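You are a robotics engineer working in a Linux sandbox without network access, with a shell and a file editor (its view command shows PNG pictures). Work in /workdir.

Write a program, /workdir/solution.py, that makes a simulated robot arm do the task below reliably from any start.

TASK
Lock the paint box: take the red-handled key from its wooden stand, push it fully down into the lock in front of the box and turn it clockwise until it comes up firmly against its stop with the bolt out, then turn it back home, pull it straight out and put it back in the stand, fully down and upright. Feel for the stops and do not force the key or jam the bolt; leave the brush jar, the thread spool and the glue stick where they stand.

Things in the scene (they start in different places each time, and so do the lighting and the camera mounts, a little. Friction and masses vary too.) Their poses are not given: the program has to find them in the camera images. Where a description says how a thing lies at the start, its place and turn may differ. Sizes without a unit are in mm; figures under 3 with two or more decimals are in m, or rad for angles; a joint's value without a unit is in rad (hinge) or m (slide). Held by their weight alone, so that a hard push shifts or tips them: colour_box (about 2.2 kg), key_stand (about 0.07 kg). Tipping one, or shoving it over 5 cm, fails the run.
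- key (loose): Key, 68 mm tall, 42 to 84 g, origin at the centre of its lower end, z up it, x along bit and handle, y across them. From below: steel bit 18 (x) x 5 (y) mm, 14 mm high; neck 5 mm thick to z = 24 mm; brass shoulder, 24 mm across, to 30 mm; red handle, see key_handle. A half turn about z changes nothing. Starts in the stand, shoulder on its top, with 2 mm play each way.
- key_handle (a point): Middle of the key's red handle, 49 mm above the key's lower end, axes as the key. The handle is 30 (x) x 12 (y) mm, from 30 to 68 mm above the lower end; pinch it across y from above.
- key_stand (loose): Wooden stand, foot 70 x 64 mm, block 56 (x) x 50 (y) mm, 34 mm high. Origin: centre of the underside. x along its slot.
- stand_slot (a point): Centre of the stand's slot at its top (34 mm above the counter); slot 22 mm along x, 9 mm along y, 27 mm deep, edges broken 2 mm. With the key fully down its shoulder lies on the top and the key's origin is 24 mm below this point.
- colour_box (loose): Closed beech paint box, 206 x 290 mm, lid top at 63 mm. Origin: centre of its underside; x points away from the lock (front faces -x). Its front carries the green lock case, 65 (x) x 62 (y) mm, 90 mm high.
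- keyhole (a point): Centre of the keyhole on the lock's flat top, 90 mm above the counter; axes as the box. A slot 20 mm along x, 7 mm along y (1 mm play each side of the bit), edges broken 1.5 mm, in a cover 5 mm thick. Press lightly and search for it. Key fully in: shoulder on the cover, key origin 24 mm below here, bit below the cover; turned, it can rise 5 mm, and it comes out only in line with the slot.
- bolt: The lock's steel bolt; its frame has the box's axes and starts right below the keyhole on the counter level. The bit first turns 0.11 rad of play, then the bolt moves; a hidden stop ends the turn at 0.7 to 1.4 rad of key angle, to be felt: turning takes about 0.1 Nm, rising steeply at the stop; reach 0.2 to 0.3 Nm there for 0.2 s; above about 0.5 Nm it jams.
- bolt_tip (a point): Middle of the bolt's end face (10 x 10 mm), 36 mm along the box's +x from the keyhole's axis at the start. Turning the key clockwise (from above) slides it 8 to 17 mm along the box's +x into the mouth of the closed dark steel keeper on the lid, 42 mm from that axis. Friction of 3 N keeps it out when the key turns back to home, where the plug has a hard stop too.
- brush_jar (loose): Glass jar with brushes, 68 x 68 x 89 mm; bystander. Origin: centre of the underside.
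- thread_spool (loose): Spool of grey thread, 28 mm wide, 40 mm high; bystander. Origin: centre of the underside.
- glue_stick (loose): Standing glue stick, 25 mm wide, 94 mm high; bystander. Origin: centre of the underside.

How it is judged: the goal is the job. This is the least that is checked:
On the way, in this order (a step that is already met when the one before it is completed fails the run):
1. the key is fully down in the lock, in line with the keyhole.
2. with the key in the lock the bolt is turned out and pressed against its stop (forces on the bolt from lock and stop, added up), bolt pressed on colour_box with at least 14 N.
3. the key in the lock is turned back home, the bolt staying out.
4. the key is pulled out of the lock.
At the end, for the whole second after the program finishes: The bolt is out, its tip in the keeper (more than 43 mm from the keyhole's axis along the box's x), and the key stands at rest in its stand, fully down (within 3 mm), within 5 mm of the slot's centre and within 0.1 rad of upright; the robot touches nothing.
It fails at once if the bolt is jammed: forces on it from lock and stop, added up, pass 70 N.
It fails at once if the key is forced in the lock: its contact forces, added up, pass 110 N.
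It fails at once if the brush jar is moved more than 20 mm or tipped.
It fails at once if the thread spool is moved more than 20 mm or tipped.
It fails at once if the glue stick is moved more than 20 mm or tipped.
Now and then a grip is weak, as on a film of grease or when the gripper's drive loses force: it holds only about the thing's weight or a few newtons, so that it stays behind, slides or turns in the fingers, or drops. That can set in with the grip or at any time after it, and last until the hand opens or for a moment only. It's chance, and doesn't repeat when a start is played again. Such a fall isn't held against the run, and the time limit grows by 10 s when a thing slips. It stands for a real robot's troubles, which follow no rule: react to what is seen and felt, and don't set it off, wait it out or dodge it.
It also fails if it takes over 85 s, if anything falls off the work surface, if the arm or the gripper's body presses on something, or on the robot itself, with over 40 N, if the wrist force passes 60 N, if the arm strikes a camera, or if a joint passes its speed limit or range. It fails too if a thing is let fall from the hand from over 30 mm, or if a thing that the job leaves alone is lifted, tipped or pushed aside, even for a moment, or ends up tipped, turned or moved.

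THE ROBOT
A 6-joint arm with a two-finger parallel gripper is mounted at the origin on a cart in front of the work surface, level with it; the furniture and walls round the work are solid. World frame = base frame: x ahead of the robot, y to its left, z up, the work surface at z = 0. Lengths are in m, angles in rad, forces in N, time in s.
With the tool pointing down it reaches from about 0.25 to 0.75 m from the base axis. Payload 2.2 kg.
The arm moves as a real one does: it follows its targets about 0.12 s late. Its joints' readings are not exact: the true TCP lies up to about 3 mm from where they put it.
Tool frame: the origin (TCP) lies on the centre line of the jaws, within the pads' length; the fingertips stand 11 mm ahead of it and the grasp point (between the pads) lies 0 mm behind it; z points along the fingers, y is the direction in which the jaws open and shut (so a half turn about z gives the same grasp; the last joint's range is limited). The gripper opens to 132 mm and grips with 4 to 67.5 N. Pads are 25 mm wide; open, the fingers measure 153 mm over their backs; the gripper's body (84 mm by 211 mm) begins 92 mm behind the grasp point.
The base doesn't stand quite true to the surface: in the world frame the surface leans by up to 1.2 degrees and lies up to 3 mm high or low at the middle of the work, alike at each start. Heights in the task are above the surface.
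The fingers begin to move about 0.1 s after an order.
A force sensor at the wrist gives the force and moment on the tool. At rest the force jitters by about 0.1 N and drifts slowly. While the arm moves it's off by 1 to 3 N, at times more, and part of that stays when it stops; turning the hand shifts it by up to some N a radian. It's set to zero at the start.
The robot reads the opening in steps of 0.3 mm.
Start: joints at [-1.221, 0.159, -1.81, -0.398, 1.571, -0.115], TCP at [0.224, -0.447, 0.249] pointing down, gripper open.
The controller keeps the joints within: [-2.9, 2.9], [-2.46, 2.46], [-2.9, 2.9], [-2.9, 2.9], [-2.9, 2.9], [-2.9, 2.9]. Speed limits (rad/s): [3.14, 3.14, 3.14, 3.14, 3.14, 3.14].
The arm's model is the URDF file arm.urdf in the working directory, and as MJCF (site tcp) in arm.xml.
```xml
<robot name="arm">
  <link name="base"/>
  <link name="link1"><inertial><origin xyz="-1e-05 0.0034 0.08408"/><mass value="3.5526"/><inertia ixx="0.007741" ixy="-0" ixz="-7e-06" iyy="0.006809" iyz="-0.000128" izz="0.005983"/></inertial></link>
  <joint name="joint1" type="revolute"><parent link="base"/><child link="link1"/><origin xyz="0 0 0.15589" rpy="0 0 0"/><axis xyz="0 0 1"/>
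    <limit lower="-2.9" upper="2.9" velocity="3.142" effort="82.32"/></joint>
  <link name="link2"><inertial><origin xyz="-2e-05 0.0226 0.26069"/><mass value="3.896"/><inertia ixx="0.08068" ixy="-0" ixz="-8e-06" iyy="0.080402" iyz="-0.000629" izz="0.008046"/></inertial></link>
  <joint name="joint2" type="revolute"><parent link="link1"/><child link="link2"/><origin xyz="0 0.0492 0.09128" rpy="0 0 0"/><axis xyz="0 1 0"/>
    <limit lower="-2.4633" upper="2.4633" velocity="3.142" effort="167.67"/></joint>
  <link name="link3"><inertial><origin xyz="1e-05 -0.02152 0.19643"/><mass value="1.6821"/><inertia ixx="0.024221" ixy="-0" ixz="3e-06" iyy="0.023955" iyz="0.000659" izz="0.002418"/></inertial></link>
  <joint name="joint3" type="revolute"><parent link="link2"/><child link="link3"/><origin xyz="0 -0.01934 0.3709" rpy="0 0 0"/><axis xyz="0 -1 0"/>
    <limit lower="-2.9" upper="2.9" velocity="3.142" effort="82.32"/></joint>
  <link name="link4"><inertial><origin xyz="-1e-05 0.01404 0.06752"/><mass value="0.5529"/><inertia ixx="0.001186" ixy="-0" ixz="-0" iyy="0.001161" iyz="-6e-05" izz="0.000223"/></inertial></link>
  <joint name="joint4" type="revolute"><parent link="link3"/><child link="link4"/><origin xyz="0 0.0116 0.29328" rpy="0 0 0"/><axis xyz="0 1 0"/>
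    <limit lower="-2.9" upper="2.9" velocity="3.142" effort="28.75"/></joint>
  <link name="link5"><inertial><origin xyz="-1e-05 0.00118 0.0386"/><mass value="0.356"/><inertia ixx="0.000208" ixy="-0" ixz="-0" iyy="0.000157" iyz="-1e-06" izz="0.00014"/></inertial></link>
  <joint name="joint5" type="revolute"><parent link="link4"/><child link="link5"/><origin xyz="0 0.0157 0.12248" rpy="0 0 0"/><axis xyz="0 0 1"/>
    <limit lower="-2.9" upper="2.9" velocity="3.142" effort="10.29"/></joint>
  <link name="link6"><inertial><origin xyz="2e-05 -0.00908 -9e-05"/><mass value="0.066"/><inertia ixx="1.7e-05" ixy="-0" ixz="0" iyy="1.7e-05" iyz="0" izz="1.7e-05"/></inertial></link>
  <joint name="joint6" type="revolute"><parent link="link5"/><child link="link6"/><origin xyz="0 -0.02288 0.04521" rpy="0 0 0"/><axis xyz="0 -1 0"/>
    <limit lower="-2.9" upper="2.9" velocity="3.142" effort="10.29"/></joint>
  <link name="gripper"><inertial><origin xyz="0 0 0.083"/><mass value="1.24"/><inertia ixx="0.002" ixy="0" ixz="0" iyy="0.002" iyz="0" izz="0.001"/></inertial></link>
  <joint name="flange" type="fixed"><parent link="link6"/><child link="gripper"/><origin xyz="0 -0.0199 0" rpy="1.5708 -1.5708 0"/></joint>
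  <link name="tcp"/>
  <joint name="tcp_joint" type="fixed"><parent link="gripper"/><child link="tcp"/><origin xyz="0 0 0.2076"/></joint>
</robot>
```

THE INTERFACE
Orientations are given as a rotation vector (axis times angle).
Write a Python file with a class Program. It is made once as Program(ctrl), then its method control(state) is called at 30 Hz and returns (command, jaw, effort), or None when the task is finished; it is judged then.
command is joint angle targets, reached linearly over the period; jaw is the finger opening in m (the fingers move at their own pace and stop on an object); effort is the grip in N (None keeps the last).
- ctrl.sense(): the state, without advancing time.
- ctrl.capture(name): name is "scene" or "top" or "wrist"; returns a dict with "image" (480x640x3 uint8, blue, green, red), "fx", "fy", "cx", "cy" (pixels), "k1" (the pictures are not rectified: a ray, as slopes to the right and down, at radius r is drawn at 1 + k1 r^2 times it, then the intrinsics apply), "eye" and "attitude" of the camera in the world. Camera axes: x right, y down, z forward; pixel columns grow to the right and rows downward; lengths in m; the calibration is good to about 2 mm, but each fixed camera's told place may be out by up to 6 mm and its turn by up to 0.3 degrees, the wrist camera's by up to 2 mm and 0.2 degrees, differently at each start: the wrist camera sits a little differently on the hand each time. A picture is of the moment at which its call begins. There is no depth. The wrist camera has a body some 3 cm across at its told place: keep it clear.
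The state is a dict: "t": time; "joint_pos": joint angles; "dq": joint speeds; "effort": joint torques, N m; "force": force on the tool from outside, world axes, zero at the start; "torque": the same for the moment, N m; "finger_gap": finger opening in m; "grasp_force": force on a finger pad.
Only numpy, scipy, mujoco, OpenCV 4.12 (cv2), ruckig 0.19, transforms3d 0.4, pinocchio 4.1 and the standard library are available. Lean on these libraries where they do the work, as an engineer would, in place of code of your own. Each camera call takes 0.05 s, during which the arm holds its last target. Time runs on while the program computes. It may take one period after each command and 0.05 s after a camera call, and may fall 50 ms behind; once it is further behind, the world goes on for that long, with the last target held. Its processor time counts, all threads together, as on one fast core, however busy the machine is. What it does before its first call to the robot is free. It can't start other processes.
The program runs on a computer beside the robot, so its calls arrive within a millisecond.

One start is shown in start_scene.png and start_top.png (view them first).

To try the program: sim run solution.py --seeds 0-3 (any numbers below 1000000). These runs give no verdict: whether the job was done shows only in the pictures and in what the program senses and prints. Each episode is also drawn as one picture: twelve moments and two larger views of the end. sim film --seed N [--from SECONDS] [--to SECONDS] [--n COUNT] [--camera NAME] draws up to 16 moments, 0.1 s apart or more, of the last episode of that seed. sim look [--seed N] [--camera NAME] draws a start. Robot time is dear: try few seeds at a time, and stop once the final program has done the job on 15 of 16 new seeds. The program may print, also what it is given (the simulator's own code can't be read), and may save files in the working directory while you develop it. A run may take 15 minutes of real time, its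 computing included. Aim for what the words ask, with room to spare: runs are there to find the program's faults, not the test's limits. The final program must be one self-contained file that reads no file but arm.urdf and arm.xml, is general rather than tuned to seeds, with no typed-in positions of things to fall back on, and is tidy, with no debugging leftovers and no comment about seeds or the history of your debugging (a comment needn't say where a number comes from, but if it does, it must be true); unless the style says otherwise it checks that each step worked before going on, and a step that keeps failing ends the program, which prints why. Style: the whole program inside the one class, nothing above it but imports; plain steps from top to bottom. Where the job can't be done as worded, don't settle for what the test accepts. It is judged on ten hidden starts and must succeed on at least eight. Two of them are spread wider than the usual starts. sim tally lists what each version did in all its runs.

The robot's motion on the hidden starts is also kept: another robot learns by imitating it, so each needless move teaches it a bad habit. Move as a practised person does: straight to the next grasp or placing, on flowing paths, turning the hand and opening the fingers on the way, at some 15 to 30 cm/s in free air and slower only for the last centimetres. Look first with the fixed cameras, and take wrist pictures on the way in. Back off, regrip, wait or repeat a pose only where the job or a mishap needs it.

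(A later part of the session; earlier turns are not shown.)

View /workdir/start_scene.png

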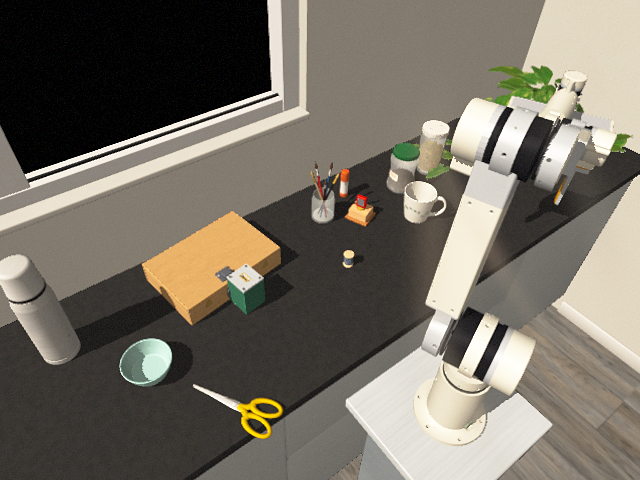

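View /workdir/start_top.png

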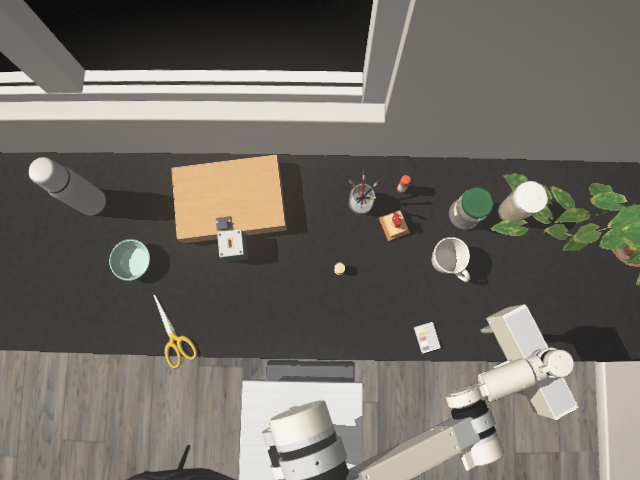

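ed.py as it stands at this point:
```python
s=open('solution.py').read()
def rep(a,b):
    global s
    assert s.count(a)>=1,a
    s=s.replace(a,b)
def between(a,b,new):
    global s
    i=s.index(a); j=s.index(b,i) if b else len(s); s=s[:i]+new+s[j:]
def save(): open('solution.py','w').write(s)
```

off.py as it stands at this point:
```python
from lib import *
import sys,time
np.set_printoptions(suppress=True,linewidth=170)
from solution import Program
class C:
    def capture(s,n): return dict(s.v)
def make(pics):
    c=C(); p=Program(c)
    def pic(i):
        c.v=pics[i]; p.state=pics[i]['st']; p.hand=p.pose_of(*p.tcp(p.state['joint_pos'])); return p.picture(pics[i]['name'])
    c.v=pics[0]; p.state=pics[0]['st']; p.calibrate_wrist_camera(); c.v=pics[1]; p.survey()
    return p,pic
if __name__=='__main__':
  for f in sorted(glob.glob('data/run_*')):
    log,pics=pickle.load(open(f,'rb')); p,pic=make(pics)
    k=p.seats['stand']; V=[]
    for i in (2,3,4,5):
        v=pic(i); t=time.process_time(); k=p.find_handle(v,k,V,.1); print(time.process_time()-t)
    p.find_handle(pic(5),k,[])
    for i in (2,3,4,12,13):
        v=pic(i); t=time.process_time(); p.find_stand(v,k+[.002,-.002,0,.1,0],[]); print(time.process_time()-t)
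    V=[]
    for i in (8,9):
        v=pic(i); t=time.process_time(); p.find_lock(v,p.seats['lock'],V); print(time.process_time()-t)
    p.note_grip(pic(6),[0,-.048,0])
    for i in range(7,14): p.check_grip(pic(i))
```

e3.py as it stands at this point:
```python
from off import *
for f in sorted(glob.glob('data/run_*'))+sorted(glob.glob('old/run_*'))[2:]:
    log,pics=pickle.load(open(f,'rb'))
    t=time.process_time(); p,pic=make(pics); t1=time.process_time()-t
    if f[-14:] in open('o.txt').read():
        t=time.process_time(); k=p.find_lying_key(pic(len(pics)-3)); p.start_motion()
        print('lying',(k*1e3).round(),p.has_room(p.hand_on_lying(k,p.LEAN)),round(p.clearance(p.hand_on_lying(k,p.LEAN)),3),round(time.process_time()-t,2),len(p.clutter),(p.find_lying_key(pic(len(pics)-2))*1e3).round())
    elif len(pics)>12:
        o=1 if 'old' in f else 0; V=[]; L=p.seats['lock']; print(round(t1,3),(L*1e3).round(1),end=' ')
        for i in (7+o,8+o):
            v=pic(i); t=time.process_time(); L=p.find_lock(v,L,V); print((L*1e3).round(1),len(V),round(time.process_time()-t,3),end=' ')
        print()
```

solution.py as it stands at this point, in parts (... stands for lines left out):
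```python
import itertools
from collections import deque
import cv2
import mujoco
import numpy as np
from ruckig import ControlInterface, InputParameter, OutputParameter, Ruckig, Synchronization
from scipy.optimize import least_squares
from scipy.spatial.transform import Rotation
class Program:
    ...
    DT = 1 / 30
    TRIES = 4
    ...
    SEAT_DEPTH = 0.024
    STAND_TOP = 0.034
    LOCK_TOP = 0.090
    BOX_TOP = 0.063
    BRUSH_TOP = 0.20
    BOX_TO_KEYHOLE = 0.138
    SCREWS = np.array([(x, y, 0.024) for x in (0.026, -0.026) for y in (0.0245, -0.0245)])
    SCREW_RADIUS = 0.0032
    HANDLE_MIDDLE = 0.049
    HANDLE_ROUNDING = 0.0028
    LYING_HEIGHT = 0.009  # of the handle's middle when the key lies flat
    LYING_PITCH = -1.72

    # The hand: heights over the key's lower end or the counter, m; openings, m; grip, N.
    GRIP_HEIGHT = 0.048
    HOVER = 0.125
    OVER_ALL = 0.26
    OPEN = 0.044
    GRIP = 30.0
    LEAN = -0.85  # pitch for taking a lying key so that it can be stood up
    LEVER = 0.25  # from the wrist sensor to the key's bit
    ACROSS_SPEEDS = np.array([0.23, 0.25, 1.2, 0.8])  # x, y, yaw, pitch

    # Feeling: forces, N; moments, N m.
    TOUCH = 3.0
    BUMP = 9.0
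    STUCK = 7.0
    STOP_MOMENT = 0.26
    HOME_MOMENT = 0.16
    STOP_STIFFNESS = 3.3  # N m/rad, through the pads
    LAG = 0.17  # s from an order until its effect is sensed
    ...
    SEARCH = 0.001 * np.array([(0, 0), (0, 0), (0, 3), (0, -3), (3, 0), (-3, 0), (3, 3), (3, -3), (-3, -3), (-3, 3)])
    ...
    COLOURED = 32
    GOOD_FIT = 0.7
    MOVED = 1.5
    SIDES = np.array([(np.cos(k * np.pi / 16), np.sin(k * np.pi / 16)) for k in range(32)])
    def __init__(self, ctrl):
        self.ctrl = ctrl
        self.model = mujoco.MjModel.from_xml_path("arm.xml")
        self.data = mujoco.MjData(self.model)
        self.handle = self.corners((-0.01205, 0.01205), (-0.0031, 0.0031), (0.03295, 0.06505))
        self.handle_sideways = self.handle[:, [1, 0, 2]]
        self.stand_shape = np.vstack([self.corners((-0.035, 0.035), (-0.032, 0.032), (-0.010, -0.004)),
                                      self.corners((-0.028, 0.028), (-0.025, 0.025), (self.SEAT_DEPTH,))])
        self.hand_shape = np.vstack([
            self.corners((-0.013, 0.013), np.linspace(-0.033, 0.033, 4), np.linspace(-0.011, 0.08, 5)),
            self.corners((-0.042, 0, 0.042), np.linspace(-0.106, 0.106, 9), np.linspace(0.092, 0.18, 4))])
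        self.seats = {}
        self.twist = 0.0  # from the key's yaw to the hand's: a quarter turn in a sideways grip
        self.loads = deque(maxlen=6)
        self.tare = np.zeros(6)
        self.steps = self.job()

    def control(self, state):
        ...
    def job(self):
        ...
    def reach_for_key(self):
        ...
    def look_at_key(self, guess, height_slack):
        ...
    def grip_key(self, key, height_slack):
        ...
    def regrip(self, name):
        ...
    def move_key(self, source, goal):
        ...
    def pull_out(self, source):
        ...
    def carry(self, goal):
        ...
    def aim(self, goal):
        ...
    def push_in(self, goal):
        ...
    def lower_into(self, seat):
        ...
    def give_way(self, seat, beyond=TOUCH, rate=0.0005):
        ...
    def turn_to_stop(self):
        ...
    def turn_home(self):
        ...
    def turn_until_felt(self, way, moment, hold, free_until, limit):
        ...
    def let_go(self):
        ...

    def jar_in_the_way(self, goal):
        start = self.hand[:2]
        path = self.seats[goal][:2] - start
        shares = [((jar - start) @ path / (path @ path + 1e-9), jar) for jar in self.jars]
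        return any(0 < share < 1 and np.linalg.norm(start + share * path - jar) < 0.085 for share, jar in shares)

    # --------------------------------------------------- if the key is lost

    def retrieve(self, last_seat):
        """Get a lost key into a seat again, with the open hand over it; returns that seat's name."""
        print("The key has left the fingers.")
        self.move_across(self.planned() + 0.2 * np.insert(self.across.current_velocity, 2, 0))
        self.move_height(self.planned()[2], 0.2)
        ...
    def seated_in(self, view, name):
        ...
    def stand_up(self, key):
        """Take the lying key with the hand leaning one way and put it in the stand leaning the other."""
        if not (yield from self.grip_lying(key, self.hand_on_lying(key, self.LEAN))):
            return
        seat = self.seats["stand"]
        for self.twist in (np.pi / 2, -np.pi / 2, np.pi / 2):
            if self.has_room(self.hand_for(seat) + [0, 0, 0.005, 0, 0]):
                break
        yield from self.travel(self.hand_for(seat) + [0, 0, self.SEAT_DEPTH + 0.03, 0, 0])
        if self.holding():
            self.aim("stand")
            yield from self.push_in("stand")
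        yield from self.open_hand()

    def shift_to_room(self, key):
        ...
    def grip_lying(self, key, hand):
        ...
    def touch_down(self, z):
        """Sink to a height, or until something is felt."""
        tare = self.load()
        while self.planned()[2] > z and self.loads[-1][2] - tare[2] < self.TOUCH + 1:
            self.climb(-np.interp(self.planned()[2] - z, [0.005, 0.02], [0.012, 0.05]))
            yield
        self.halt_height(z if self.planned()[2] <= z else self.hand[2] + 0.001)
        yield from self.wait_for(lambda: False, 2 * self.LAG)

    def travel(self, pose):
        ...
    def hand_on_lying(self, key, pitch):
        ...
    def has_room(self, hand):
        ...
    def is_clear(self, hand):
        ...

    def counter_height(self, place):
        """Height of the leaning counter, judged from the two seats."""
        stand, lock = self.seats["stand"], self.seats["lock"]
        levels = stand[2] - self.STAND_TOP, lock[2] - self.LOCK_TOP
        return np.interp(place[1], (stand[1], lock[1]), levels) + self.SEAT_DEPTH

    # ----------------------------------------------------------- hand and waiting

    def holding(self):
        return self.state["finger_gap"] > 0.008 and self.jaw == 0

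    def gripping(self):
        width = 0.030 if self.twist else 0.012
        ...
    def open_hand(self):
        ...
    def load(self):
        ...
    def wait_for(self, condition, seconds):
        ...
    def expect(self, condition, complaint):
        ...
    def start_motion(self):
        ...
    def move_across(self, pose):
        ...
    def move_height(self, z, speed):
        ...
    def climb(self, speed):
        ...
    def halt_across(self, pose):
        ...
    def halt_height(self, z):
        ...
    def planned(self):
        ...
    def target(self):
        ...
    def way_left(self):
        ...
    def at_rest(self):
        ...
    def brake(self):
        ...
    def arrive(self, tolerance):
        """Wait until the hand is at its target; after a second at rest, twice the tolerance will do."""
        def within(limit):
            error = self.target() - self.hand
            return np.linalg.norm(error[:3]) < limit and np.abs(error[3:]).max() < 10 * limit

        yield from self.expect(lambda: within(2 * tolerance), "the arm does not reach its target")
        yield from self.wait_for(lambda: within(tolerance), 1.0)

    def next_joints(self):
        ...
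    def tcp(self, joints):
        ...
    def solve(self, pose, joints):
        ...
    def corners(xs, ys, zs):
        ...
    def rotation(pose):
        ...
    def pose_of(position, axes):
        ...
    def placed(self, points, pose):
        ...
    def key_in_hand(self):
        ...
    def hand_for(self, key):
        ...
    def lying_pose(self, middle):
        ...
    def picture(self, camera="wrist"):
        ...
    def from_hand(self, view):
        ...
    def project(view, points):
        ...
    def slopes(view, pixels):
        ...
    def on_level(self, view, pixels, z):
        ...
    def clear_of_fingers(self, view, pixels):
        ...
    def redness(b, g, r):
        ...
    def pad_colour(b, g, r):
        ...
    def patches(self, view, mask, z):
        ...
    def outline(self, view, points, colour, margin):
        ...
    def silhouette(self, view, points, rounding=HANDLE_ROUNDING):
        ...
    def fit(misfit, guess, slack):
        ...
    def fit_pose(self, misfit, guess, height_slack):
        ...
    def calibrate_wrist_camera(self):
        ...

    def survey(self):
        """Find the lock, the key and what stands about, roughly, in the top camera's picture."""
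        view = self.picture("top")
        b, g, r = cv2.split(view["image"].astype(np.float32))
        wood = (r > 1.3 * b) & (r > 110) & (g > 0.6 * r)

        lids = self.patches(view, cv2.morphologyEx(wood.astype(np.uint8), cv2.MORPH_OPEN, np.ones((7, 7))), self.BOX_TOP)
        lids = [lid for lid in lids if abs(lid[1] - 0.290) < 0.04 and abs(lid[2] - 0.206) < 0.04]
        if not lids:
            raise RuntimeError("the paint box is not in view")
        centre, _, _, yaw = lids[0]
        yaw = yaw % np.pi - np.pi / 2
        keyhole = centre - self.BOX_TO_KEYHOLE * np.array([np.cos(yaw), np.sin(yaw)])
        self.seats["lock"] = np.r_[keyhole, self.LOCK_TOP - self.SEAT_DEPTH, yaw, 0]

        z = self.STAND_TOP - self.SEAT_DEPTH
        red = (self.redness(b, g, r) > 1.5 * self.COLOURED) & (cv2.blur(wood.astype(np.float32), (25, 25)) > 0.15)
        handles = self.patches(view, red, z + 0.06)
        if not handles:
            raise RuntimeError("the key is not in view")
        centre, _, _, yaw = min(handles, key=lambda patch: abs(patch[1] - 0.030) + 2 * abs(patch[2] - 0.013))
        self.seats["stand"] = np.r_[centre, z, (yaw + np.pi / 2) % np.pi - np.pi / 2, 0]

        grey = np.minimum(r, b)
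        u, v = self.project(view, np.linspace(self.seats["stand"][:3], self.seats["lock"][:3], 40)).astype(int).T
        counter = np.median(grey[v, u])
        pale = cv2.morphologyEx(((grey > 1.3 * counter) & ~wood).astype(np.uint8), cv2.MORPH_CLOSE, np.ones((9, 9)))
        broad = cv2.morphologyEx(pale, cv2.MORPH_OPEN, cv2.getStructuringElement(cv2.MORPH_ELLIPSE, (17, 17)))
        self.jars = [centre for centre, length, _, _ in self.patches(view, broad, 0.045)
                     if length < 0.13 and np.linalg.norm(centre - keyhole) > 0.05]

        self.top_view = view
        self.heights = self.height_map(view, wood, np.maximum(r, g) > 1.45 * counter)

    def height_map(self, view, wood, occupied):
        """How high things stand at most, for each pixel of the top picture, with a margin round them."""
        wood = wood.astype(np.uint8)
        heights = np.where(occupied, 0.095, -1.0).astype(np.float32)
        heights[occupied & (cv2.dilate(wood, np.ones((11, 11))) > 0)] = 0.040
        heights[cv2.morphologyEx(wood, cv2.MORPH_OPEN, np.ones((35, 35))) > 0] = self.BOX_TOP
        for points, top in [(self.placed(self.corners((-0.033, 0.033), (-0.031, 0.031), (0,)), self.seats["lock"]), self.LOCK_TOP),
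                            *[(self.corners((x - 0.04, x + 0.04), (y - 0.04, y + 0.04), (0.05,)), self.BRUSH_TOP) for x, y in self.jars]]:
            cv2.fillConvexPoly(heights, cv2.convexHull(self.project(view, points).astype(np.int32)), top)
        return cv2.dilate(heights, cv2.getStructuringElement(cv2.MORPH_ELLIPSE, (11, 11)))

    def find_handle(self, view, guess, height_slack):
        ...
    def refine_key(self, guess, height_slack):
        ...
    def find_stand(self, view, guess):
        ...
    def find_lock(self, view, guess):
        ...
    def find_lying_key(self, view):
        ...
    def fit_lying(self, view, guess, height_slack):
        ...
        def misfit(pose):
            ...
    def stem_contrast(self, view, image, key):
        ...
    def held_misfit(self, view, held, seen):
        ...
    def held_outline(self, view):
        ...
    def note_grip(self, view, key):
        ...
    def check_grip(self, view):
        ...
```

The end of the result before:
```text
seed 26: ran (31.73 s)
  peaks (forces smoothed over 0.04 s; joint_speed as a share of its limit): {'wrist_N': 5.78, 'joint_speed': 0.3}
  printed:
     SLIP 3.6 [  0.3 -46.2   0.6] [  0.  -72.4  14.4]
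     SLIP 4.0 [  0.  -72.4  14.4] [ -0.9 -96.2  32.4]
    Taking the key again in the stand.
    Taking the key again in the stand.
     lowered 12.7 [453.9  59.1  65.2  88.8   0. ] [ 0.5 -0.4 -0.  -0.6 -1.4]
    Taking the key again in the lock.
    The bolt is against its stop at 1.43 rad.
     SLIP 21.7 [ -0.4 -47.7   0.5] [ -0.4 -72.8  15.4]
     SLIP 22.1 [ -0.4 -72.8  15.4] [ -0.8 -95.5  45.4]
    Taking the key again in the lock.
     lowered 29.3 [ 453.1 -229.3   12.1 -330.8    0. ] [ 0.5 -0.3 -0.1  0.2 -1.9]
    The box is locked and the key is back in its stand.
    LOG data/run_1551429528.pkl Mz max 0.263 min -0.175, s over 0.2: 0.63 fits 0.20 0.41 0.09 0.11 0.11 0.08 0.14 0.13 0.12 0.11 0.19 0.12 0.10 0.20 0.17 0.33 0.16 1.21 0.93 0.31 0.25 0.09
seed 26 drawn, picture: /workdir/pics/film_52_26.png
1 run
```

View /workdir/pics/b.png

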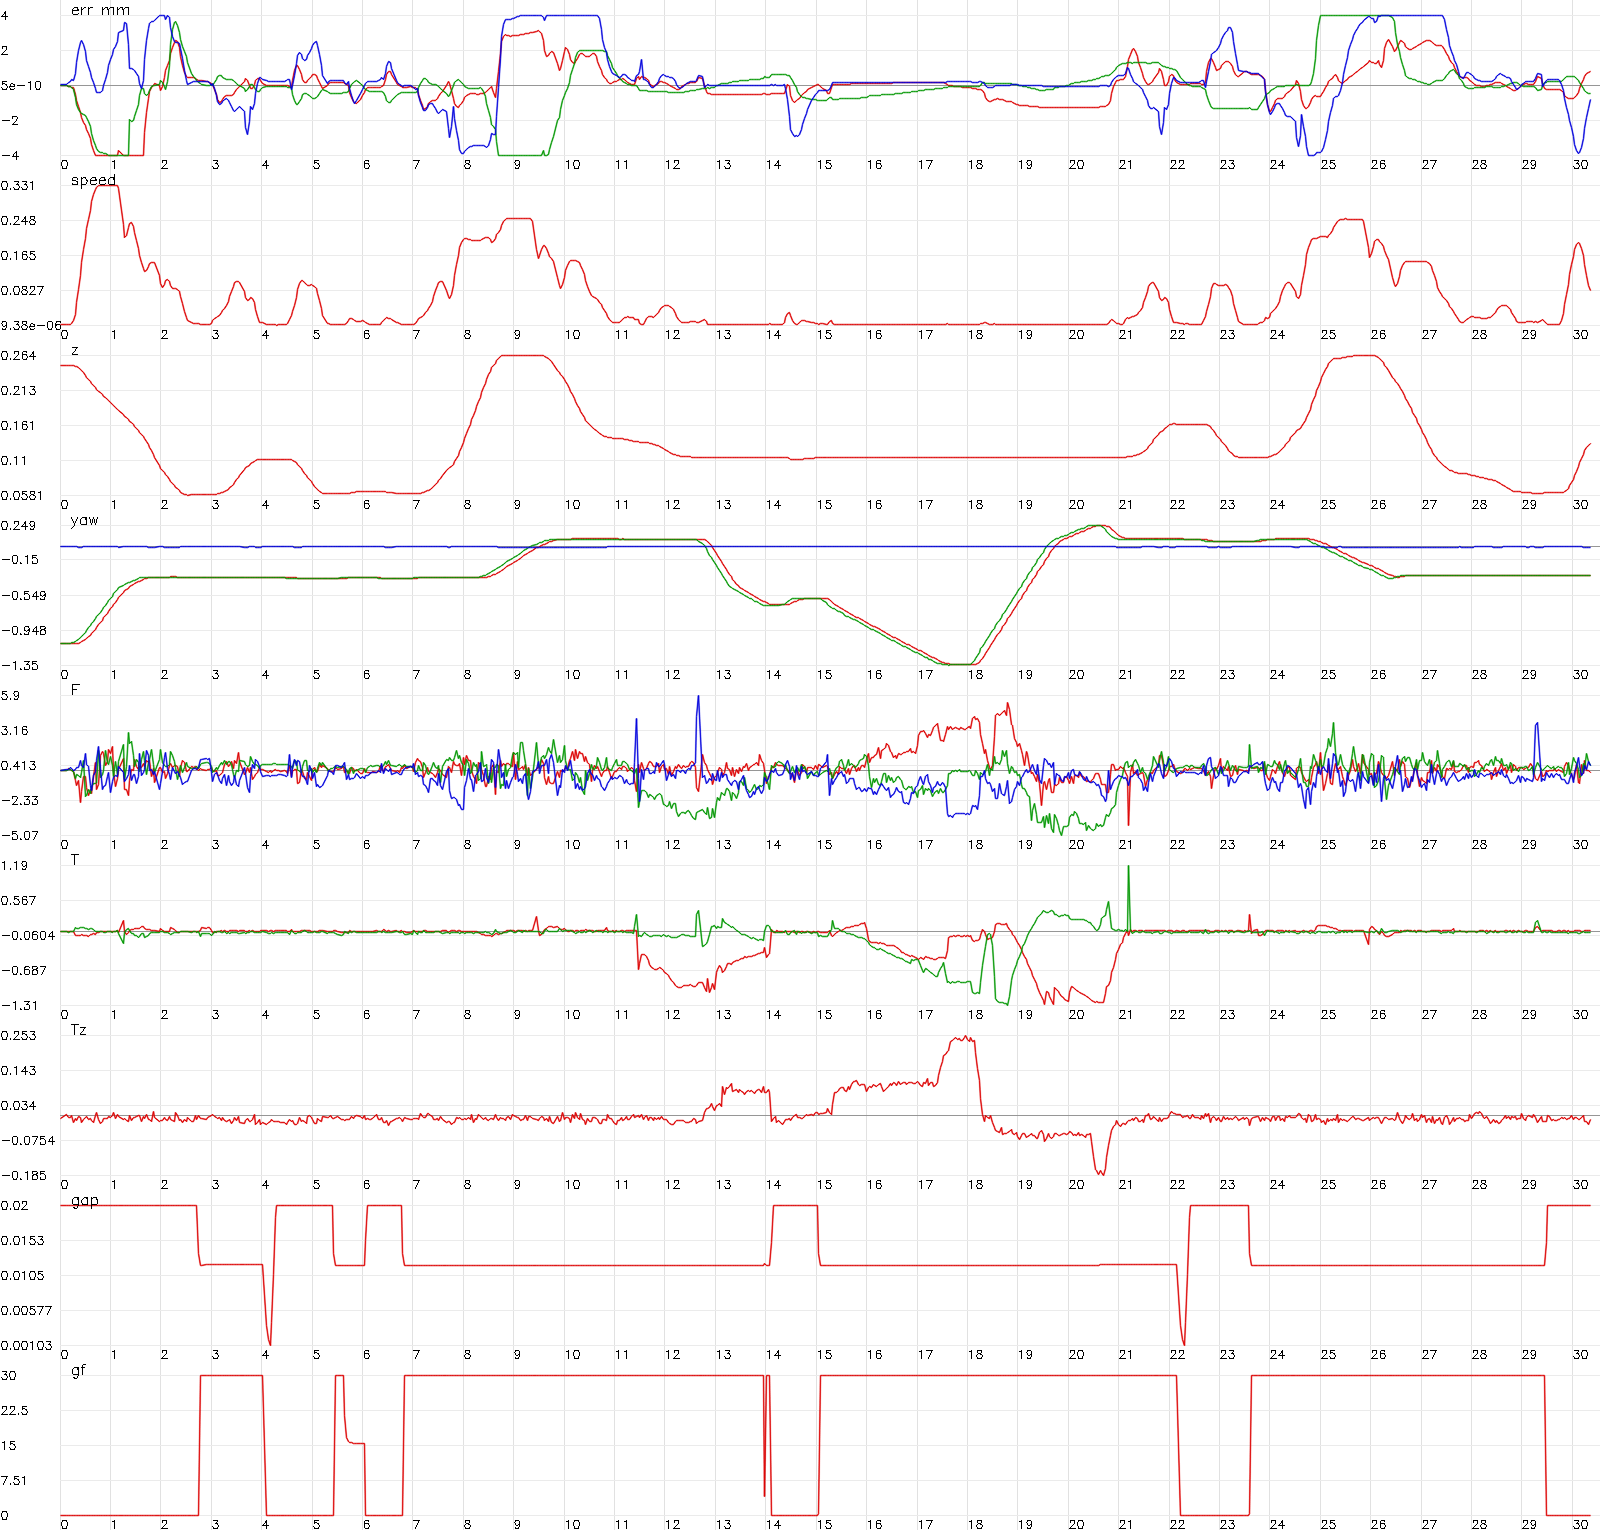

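```bash
cd /workdir; python - <<'E'
from ed import *
rep("[0.23, 0.25, 1.2, 0.8]","[0.19, 0.24, 1.2, 0.8]")
rep('''        for self.twist in (np.pi / 2, -np.pi / 2, np.pi / 2):
            if self.has_room(self.hand_for(seat) + [0, 0, 0.005, 0, 0]):
                break
''','''        room = {}
        for twist in (np.pi / 2, -np.pi / 2):
            self.twist = twist
            room[twist] = self.has_room(self.hand_for(seat) + [0, 0, 0.005, 0, 0])
        self.twist = max(room, key=room.get)
''')
rep("yield from self.wait_for(lambda: False, 2 * self.LAG)","yield from self.wait_for(self.at_rest, 2 * self.LAG)")
rep('''        lids = self.patches(view, cv2.morphologyEx(wood.astype(np.uint8), cv2.MORPH_OPEN, np.ones((7, 7))), self.BOX_TOP)
        lids = [lid for lid in lids if''','''        boards = cv2.morphologyEx(wood.astype(np.uint8), cv2.MORPH_OPEN, np.ones((15, 15)))
        lids = [lid for lid in self.patches(view, boards, self.BOX_TOP)
                if''')
between("        for points, top in [(self.placed(self.corners((-0.033","            cv2.fillConvexPoly",'''        blocks = [(self.corners((x - 0.04, x + 0.04), (y - 0.04, y + 0.04), (0.05,)), self.BRUSH_TOP) for x, y in self.jars]
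        lock = self.placed(self.corners((-0.033, 0.033), (-0.031, 0.031), (0,)), self.seats["lock"])
        for points, top in [(lock, self.LOCK_TOP), *blocks]:
''')
rep("        self.loads = deque(maxlen=6)\n","        self.slipped = False\n        self.loads = deque(maxlen=6)\n")
rep('''"""Wait until the hand is at its target; after a second at rest, twice the tolerance will do."""''','''"""Wait until the hand is at its target; if it stays short for a second, twice the tolerance will do."""''')
rep('''    # The hand: heights over the key's lower end or the counter, m; openings, m; grip, N.
    GRIP_HEIGHT = 0.048
    HOVER = 0.125
    OVER_ALL = 0.26
''','''    # The hand: lengths, m; grip, N; angles, rad.
    GRIP_HEIGHT = 0.048  # TCP over the key's lower end
    HOVER = 0.125  # the same, with the fingers well clear of the key
    OVER_ALL = 0.26  # TCP height at which the key clears the brushes
''')
rep("  # x, y, yaw, pitch","  # x, y, yaw and pitch per second")
rep("# --------------------------------------------------- if the key is lost","# ------------------------------------------------------- if the key is lost")
rep("# ----------------------------------------------------------- hand and waiting","# --------------------------------------------------------- hand and waiting")
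save()
E
awk 'length>125{print FILENAME": "FNR": "length}' solution.py; wc -l solution.py; sed -n 20,470p solution.py; python - <<'E'
from off import *
for f in sorted(glob.glob('data/run_*')):
    log,pics=pickle.load(open(f,'rb')); p,pic=make(pics); print((p.seats['lock']*1e3).round()[:4],(p.seats['stand']*1e3).round()[:4])
E
```

```text
solution.py: 929: 130
solution.py: 932: 127
963 solution.py

    DT = 1 / 30
    TRIES = 4

    # Sizes of things, m.
    SEAT_DEPTH = 0.024
    STAND_TOP = 0.034
    LOCK_TOP = 0.090
    BOX_TOP = 0.063
    BRUSH_TOP = 0.20
    BOX_TO_KEYHOLE = 0.138
    SCREWS = np.array([(x, y, 0.024) for x in (0.026, -0.026) for y in (0.0245, -0.0245)])
    SCREW_RADIUS = 0.0032
    HANDLE_MIDDLE = 0.049
    HANDLE_ROUNDING = 0.0028
    LYING_HEIGHT = 0.009  # of the handle's middle when the key lies flat
    LYING_PITCH = -1.72

    # The hand: lengths, m; grip, N; angles, rad.
    GRIP_HEIGHT = 0.048  # TCP over the key's lower end
    HOVER = 0.125  # the same, with the fingers well clear of the key
    OVER_ALL = 0.26  # TCP height at which the key clears the brushes
    OPEN = 0.044
    GRIP = 30.0
    LEAN = -0.85  # pitch for taking a lying key so that it can be stood up
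    LEVER = 0.25  # from the wrist sensor to the key's bit
    ACROSS_SPEEDS = np.array([0.19, 0.24, 1.2, 0.8])  # x, y, yaw and pitch per second

    # Feeling: forces, N; moments, N m.
    TOUCH = 3.0
    BUMP = 9.0
    STUCK = 7.0
    STOP_MOMENT = 0.26
    HOME_MOMENT = 0.16
    STOP_STIFFNESS = 3.3  # N m/rad, through the pads
    LAG = 0.17  # s from an order until its effect is sensed

    # Spots round a slot at which the key is tried, m.
    SEARCH = 0.001 * np.array([(0, 0), (0, 0), (0, 3), (0, -3), (3, 0), (-3, 0), (3, 3), (3, -3), (-3, -3), (-3, 3)])

    # Seeing: a colour score, misfits in pixels, and the directions in which outlines are measured.
    COLOURED = 32
    GOOD_FIT = 0.7
    MOVED = 1.5
    SIDES = np.array([(np.cos(k * np.pi / 16), np.sin(k * np.pi / 16)) for k in range(32)])

    def __init__(self, ctrl):
        self.ctrl = ctrl
        self.model = mujoco.MjModel.from_xml_path("arm.xml")
        self.data = mujoco.MjData(self.model)
        self.handle = self.corners((-0.01205, 0.01205), (-0.0031, 0.0031), (0.03295, 0.06505))
        self.handle_sideways = self.handle[:, [1, 0, 2]]
        self.stand_shape = np.vstack([self.corners((-0.035, 0.035), (-0.032, 0.032), (-0.010, -0.004)),
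                                      self.corners((-0.028, 0.028), (-0.025, 0.025), (self.SEAT_DEPTH,))])
        self.hand_shape = np.vstack([
            self.corners((-0.013, 0.013), np.linspace(-0.033, 0.033, 4), np.linspace(-0.011, 0.08, 5)),
            self.corners((-0.042, 0, 0.042), np.linspace(-0.106, 0.106, 9), np.linspace(0.092, 0.18, 4))])
        self.seats = {}
        self.twist = 0.0  # from the key's yaw to the hand's: a quarter turn in a sideways grip
        self.slipped = False
        self.loads = deque(maxlen=6)
        self.tare = np.zeros(6)
        self.steps = self.job()

    def control(self, state):
        self.state = state
        self.hand = self.pose_of(*self.tcp(state["joint_pos"]))
        self.loads.append(np.r_[state["force"], state["torque"]])
        try:
            next(self.steps)
        except StopIteration:
            return None
        except RuntimeError as reason:
            print(f"Stopped at {state['t']:.1f} s: {reason}.")
            return None
        return self.next_joints(), self.jaw, self.GRIP

    # ------------------------------------------------------------------ the job

    def job(self):
        self.start_motion()
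        self.calibrate_wrist_camera()
        self.survey()
        yield from self.reach_for_key()
        yield from self.move_key("stand", "lock")
        yield from self.turn_to_stop()
        yield from self.turn_home()
        yield from self.move_key("lock", "stand")
        yield from self.let_go()
        print("The box is locked and the key is back in its stand.")

    def reach_for_key(self):
        """Swing over the key, looking at it on the way in, and grip it."""
        key = self.seats["stand"]
        self.jaw = self.OPEN
        self.move_across(key)
        self.move_height(key[2] + self.HOVER, 0.08)
        yield from self.expect(lambda: self.way_left() < 0.06, "the hand does not reach the stand")
        key = yield from self.look_at_key(key, height_slack=0.003)
        self.move_across(key)
        yield from self.expect(lambda: self.way_left() < 0.015, "the hand does not reach the stand")
        self.move_height(key[2] + self.GRIP_HEIGHT, 0.15)
        yield from self.expect(lambda: self.hand[2] < key[2] + 0.105, "the hand does not come down")
        key = self.refine_key(key, height_slack=0.004)
        self.seats["stand"] = yield from self.grip_key(key, height_slack=0.004)

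    def look_at_key(self, guess, height_slack):
        """Find the upright key, looking again as the hand settles if a picture is unclear."""
        for attempt in range(self.TRIES):
            key = self.find_handle(self.picture(), guess, height_slack + 0.002 * attempt)
            if key is not None:
                return key
            yield
            yield from self.wait_for(self.at_rest, 0.4)
        raise RuntimeError("the key is not standing where it should be")

    def grip_key(self, key, height_slack):
        """Come down on the upright key and close on its handle; returns the key's pose."""
        self.twist = 0.0
        for _ in range(self.TRIES):
            self.move_across(key)
            self.move_height(key[2] + self.GRIP_HEIGHT, 0.10)
            yield from self.arrive(0.002)
            self.jaw = 0.0
            yield
            key = self.refine_key(key, height_slack)
            if (yield from self.wait_for(self.gripping, 0.8)):
                yield
                self.note_grip(self.picture(), key)
                return key
            yield from self.open_hand()
            key = yield from self.look_at_key(key, 0.0)
        raise RuntimeError("the fingers get no firm grip on the key")

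    def regrip(self, name):
        """Let go of the key where it sits and take it afresh."""
        print(f"Taking the key again in the {name}.")
        yield from self.open_hand()
        key = yield from self.look_at_key(np.r_[self.seats[name][:3], self.hand[3], 0], 0.0)
        key = yield from self.grip_key(key, 0.0)
        self.seats[name][:2] = key[:2]

    def move_key(self, source, goal):
        """Take the key from one seat to the other; if it slips as it is drawn, put it back first."""
        for _ in range(2 * self.TRIES):
            if self.slipped or not self.gripping():
                yield from self.regrip(source)
            if (yield from self.pull_out(source)):
                source = goal
                seated = (yield from self.carry(goal)) and (yield from self.push_in(goal))
            else:
                stayed = self.key_in_hand()[2] < self.seats[source][2] + 0.003
                seated = self.holding() and (stayed or (yield from self.push_in(source)))
            if not seated:
                source = yield from self.retrieve(source)
            if source == goal:
                return
        raise RuntimeError(f"the key keeps slipping on its way to the {goal}")

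    def pull_out(self, source):
        """Line the key up with the slot and draw it straight out; true if it came along, firmly held."""
        seat = self.seats[source]
        self.move_across(self.hand_for(seat))
        yield from self.wait_for(lambda: abs(self.hand[3] - seat[3]) < 0.04, 1.5)
        start, free = self.planned()[2], min(self.load()[2], self.tare[2])
        while self.key_in_hand()[2] < seat[2] + self.SEAT_DEPTH + 0.002 and not self.slipped:
            self.climb(np.interp(self.planned()[2] - start, [0.004, 0.011], [0.025, 0.10]))
            yield
            stuck = max(self.loads[-1][2], self.loads[-2][2]) < free - self.STUCK
            if stuck:
                self.halt_height(self.hand[2])
            self.slipped = stuck or not self.gripping()
        if not self.slipped:
            self.check_grip(self.picture())
        if self.slipped:
            yield from self.brake()
            self.check_grip(self.picture())
        return not self.slipped

    def carry(self, goal):
        """Swing the key over a seat, looking at both on the way in; false if it is lost."""
        height = self.OVER_ALL if self.jar_in_the_way(goal) else self.LOCK_TOP + 0.035 + self.GRIP_HEIGHT
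        self.move_height(height, 0.2)
        yield from self.expect(lambda: self.planned()[2] > height - 0.08, "the hand does not rise")
        self.move_across(self.hand_for(self.seats[goal]))
        for distance in (0.06, 0.0015):
            yield from self.expect(lambda: self.way_left() < distance or not self.holding(),
                                   f"the hand does not reach the {goal}")
            if not self.holding():
                return False
            seen = self.aim(goal)
            over_mouth = self.hand_for(self.seats[goal])[2] + self.SEAT_DEPTH + 0.010
            self.move_height(over_mouth, np.clip((height - over_mouth) / 0.5, 0.03, 0.13))
            yield
        if not seen:
            yield from self.wait_for(lambda: np.linalg.norm((self.target() - self.hand)[:2]) < 0.002, 1.0)
            self.aim(goal)
        return True

    def aim(self, goal):
        """Look at a seat and at the key in the hand and line the two up; true if the seat was seen well."""
        view = self.picture()
        find = self.find_lock if goal == "lock" else self.find_stand
        seat = None if self.twist else find(view, self.seats[goal])  # a leaning hand's view is too flat
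        if seat is not None:
            self.seats[goal] = seat
        self.check_grip(view)
        self.move_across(self.hand_for(self.seats[goal]))
        return seat is not None

    def push_in(self, goal):
        """Lower the key until its shoulder is felt on the seat; false if it is lost.

        A key that lands beside the slot is lifted a little and tried at the next spot.
        """
        for spot in self.SEARCH:
            seat = self.seats[goal].copy()
            seat[:3] = self.placed(np.r_[spot, 0], seat)
            yield from self.lower_into(seat)
            if not self.holding():
                return False
            self.check_grip(self.picture())
            height = self.key_in_hand()[2]
            if height < seat[2] + 0.005:
                self.seats[goal][:3] = *seat[:2], seat[2] if self.slipped else height
                return True
            self.move_height(max(self.hand_for(seat)[2] + self.SEAT_DEPTH, self.hand[2]) + 0.006, 0.06)
            yield from self.expect(lambda: self.hand[2] > self.target()[2] - 0.002, "the key is stuck")
            self.aim(goal)
        raise RuntimeError(f"the key does not go into the {goal}")

    def lower_into(self, seat):
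        """One guarded descent, slow at the slot's mouth and again at the bottom.

        A key that catches on the way is pressed lightly and follows the slot's edges.
        """
        tare, patience, lowest, stalled = self.load(), 1.5, np.inf, 0.0
        while self.holding() and stalled < 0.8:
            seated, key = self.hand_for(seat), self.key_in_hand()
            to_go, height = self.planned()[2] - seated[2], key[2] - seat[2]
            speed = np.interp(to_go, [0.003, 0.008, 0.017, 0.021, 0.028, 0.07], [0.008, 0.045, 0.045, 0.016, 0.016, 0.15])
            push = self.loads[-1][2] - tare[2]
            if height > self.SEAT_DEPTH + 0.003:
                if push > self.BUMP:
                    break
                tare = self.tare = self.load()
                lined_up = np.linalg.norm(key[:2] - seat[:2]) < 0.0012 and np.abs(key[3:] - seat[3:]).max() < 0.04
                if to_go < self.SEAT_DEPTH + 0.006 and not lined_up and patience > 0:
                    speed, patience = 0.0, patience - self.DT
            elif to_go < -0.004 or (push > self.TOUCH and height < 0.004):
                break
            elif push > self.TOUCH:
                self.halt_height(self.hand[2] - 0.001)
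                self.give_way(seat, beyond=0.7, rate=0.002)
                speed, stalled = 0.0, stalled + self.DT
            else:
                self.give_way(seat)
            if height < lowest - 0.0005:
                lowest, stalled = height, 0.0
            self.move_across(seated)
            self.climb(-speed)
            yield
        self.halt_height(self.hand[2] + 0.0004)
        yield

    def give_way(self, seat, beyond=TOUCH, rate=0.0005):
        """Shift a seat's place (m/s per N) towards where it pushes the key; the wrist moment tells that best."""
        moment = (self.loads[-1] - self.tare)[3:5]
        push = np.array([-moment[1], moment[0]]) / self.LEVER
        if not self.twist:
            seat[:2] += (push - np.clip(push, -beyond, beyond)) * rate * self.DT

    def turn_to_stop(self):
        """Turn clockwise and hold the bolt firmly against its stop."""
        angle = yield from self.turn_until_felt(1, self.STOP_MOMENT, hold=0.4, free_until=0.6, limit=1.65)
        if angle < 0.6:
            raise RuntimeError(f"the key binds after only {angle:.2f} rad")
        print(f"The bolt is against its stop at {angle:.2f} rad.")

    def turn_home(self):
        """Turn back until the plug's home stop is felt."""
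        angle = yield from self.turn_until_felt(-1, self.HOME_MOMENT, hold=0.06, free_until=0.0, limit=-0.4)
        if angle > 0.05:
            raise RuntimeError(f"the key binds {angle:.2f} rad short of home")

    def turn_until_felt(self, way, moment, hold, free_until, limit):
        """Turn the key (way 1 is clockwise) until a moment has been held; returns its angle.

        Past the free stretch, or when the key goes stiff, the target leads the hand
        only by as much as would wind a stop up to that moment.
        """
        seat, speed, held_for, regrips = self.seats["lock"], 0.0, 0.0, 0
        deadline = self.state["t"] + 25
        while held_for < hold:
            if self.slipped or not self.gripping():
                regrips += 1
                if regrips > self.TRIES:
                    raise RuntimeError("the key keeps slipping while it is turned")
                yield from self.regrip("lock")
                speed = held_for = 0.0
            angle = seat[3] - self.hand[3]
            if way * (angle - limit) > 0 or self.state["t"] > deadline:
                raise RuntimeError(f"no stop was felt by {angle:.2f} rad")
            load = self.loads[-1] - self.tare
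            felt = way * load[5]
            held_for = held_for + self.DT if felt > 0.86 * moment else 0.0
            wanted = (moment - felt) / self.STOP_STIFFNESS / self.LAG
            if felt < 0.75 * moment:
                wanted = max(wanted, min(0.8, 3 * way * (free_until - angle) + 0.2))
            speed = min(wanted, speed + 4 * self.DT)
            self.give_way(seat)
            hand = self.hand_for(seat - [0, 0, 0, angle + way * speed * self.LAG, 0])
            self.halt_across(hand)
            ease = 0.0004 * self.DT * max(load[2] - self.TOUCH, 0)
            self.halt_height(np.clip(self.planned()[2] + ease, hand[2], hand[2] + 0.0012))
            yield
        return angle

    def let_go(self):
        """Release the key, rise clear and check that it stands in the stand."""
        seat = self.seats["stand"]
        yield from self.open_hand()
        self.move_height(seat[2] + self.HOVER, 0.2)
        yield from self.arrive(0.003)
        key = yield from self.look_at_key(seat, height_slack=0.008)
        if np.linalg.norm(key[:2] - seat[:2]) > 0.008 or key[2] > seat[2] + 0.005:
            raise RuntimeError("the key is not seated in its stand")

    def jar_in_the_way(self, goal):
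        start = self.hand[:2]
        path = self.seats[goal][:2] - start
        shares = [((jar - start) @ path / (path @ path + 1e-9), jar) for jar in self.jars]
        return any(0 < share < 1 and np.linalg.norm(start + share * path - jar) < 0.085 for share, jar in shares)

    # ------------------------------------------------------- if the key is lost

    def retrieve(self, last_seat):
        """Get a lost key into a seat again, with the open hand over it; returns that seat's name."""
        print("The key has left the fingers.")
        self.move_across(self.planned() + 0.2 * np.insert(self.across.current_velocity, 2, 0))
        self.move_height(self.planned()[2], 0.2)
        yield from self.open_hand()
        if np.linalg.norm(self.hand[:2] - self.seats[last_seat][:2]) < 0.01 and self.seated_in(self.picture(), last_seat):
            return last_seat
        places = deque([self.target(), self.seats["stand"], self.seats["lock"]])
        for _ in range(3 * self.TRIES):
            if not places:
                break
            x, y, _, yaw, _ = places.popleft()
            yield from self.travel(np.array([x, y, self.OVER_ALL, yaw, 0]))
            view = self.picture()
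            for name, seat in self.seats.items():
                if self.seated_in(view, name):
                    yield from self.travel(seat + [0, 0, self.HOVER, 0, 0])
                    return name
            key = self.find_lying_key(view)
            if key is None:
                continue
            over_key = np.r_[self.hand_on_lying(key, 0.0)[:3], yaw, 0]
            if np.linalg.norm(over_key[:2] - self.hand[:2]) > 0.02:  # off centre, a finger may hide its bit
                places.appendleft(over_key)
                continue
            if self.has_room(self.hand_on_lying(key, self.LEAN)):
                yield from self.stand_up(key)
            else:
                yield from self.shift_to_room(key)
            places.appendleft(self.seats["stand"] if self.hand[4] > 0.3 else self.hand)
        raise RuntimeError("the dropped key cannot be found lying flat or be stood up")

    def seated_in(self, view, name):
        key = self.find_handle(view, self.seats[name], 0.003)
        return key is not None and np.linalg.norm(key[:2] - self.seats[name][:2]) < 0.012

    def stand_up(self, key):
        """Take the lying key with the hand leaning one way and put it in the stand leaning the other."""
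        if not (yield from self.grip_lying(key, self.hand_on_lying(key, self.LEAN))):
            return
        seat = self.seats["stand"]
        room = {}
        for twist in (np.pi / 2, -np.pi / 2):
            self.twist = twist
            room[twist] = self.has_room(self.hand_for(seat) + [0, 0, 0.005, 0, 0])
        self.twist = max(room, key=room.get)
        yield from self.travel(self.hand_for(seat) + [0, 0, self.SEAT_DEPTH + 0.03, 0, 0])
        if self.holding():
            self.aim("stand")
            yield from self.push_in("stand")
        yield from self.open_hand()

    def shift_to_room(self, key):
        """Lay the key down at the nearest place where the leaning hand has room to take it."""
        hand = self.hand_on_lying(key, 0.0)
        offsets = sorted(itertools.product(np.arange(-0.24, 0.25, 0.03), repeat=2), key=np.linalg.norm)
        for offset, yaw in itertools.product(offsets, (1.6, -1.6, 1.2, -1.2, 2.0, -2.0)):
            middle = hand[:2] + offset
            place = self.lying_pose(np.r_[middle, self.counter_height(middle) + self.LYING_HEIGHT, yaw])
            down, leaning = self.hand_on_lying(place, 0.0), self.hand_on_lying(place, self.LEAN)
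            nearby = [leaning + [x, y, 0, 0, 0] for x in (-0.008, 0.008) for y in (-0.008, 0.008)]
            if all(map(self.is_clear, [*nearby, down, np.r_[place[:2], down[2:]]])) and self.has_room(leaning):
                break
        else:
            raise RuntimeError("there is no room to stand the dropped key up")
        if abs(hand[3]) > 2.0:
            hand[3] -= np.pi * np.sign(hand[3])
            down[3] -= np.pi * np.sign(down[3])
        if (yield from self.grip_lying(key, hand)):
            yield from self.travel(down + [0, 0, 0.03, 0, 0])
            yield from self.touch_down(down[2] - 0.004)
            yield from self.open_hand()

    def grip_lying(self, key, hand):
        """Close on the lying handle across its width and lift it; true if it comes along."""
        yield from self.travel(hand + [0, 0, 0.03, 0, 0])
        for _ in range(self.TRIES):
            yield from self.touch_down(hand[2])
            if self.hand[2] > hand[2] + 0.008:
                raise RuntimeError("the fingers cannot get down to the dropped key")
            closer, error = self.fit_lying(self.picture(), key, 0.004)
            self.twist, self.jaw = np.pi / 2, 0.0
            if (yield from self.wait_for(self.gripping, 0.8)):
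                yield
                self.note_grip(self.picture(), closer if error < self.GOOD_FIT else key)
                self.move_height(hand[2] + 0.02, 0.06)
                yield from self.wait_for(lambda: not self.gripping() or self.hand[2] > hand[2] + 0.015, 2.0)
                if self.gripping():
                    return True
                yield from self.brake()
            yield from self.open_hand()
        return False

    def touch_down(self, z):
        """Sink to a height, or until something is felt."""
        tare = self.load()
        while self.planned()[2] > z and self.loads[-1][2] - tare[2] < self.TOUCH + 1:
            self.climb(-np.interp(self.planned()[2] - z, [0.005, 0.02], [0.012, 0.05]))
            yield
        self.halt_height(z if self.planned()[2] <= z else self.hand[2] + 0.001)
        yield from self.wait_for(self.at_rest, 2 * self.LAG)

    def travel(self, pose):
        """Go to a pose, over everything on the counter unless it is close by."""
        leaning = max(abs(pose[4]), abs(self.hand[4])) > 0.3
        self.across.max_velocity = self.ACROSS_SPEEDS * (0.5 if leaning else 1.0)
        if np.linalg.norm(pose[:2] - self.hand[:2]) > 0.02 or np.abs(pose[3:] - self.hand[3:]).max() > 0.2:
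            self.move_height(self.OVER_ALL, 0.2)
            yield from self.expect(lambda: self.planned()[2] > self.OVER_ALL - 0.08, "the hand does not rise")
            self.move_across(pose)
            yield from self.expect(lambda: np.abs((pose - self.planned())[[0, 1, 3, 4]] / [1, 1, 8, 8]).max() < 0.01,
                                   "the hand does not get across")
        self.move_across(pose)
        self.move_height(pose[2], 0.2)
[ 489.  133.   66. -163.] [ 562. -167.   10. -446.]
[400. 158.  66.  59.] [ 501. -152.   10.  318.]
[425. 157.  66.  -0.] [ 397. -311.   10.  427.]
[ 468.  174.   66. -158.] [ 566. -106.   10. -298.]
[419. 106.  66. -47.] [ 370. -207.   10.  328.]
[443. 210.  66.   4.] [ 515. -254.   10. -476.]
[447.  62.  66.  83.] [ 449. -225.   10. -345.]
[443.  43.  66. -64.] [ 411. -209.   10. -315.]
[443.  43.  66. -64.] [ 411. -209.   10. -315.]
[447.  62.  66.  83.] [ 449. -225.   10. -345.]
[447.  62.  66.  83.] [ 449. -225.   10. -345.]
```

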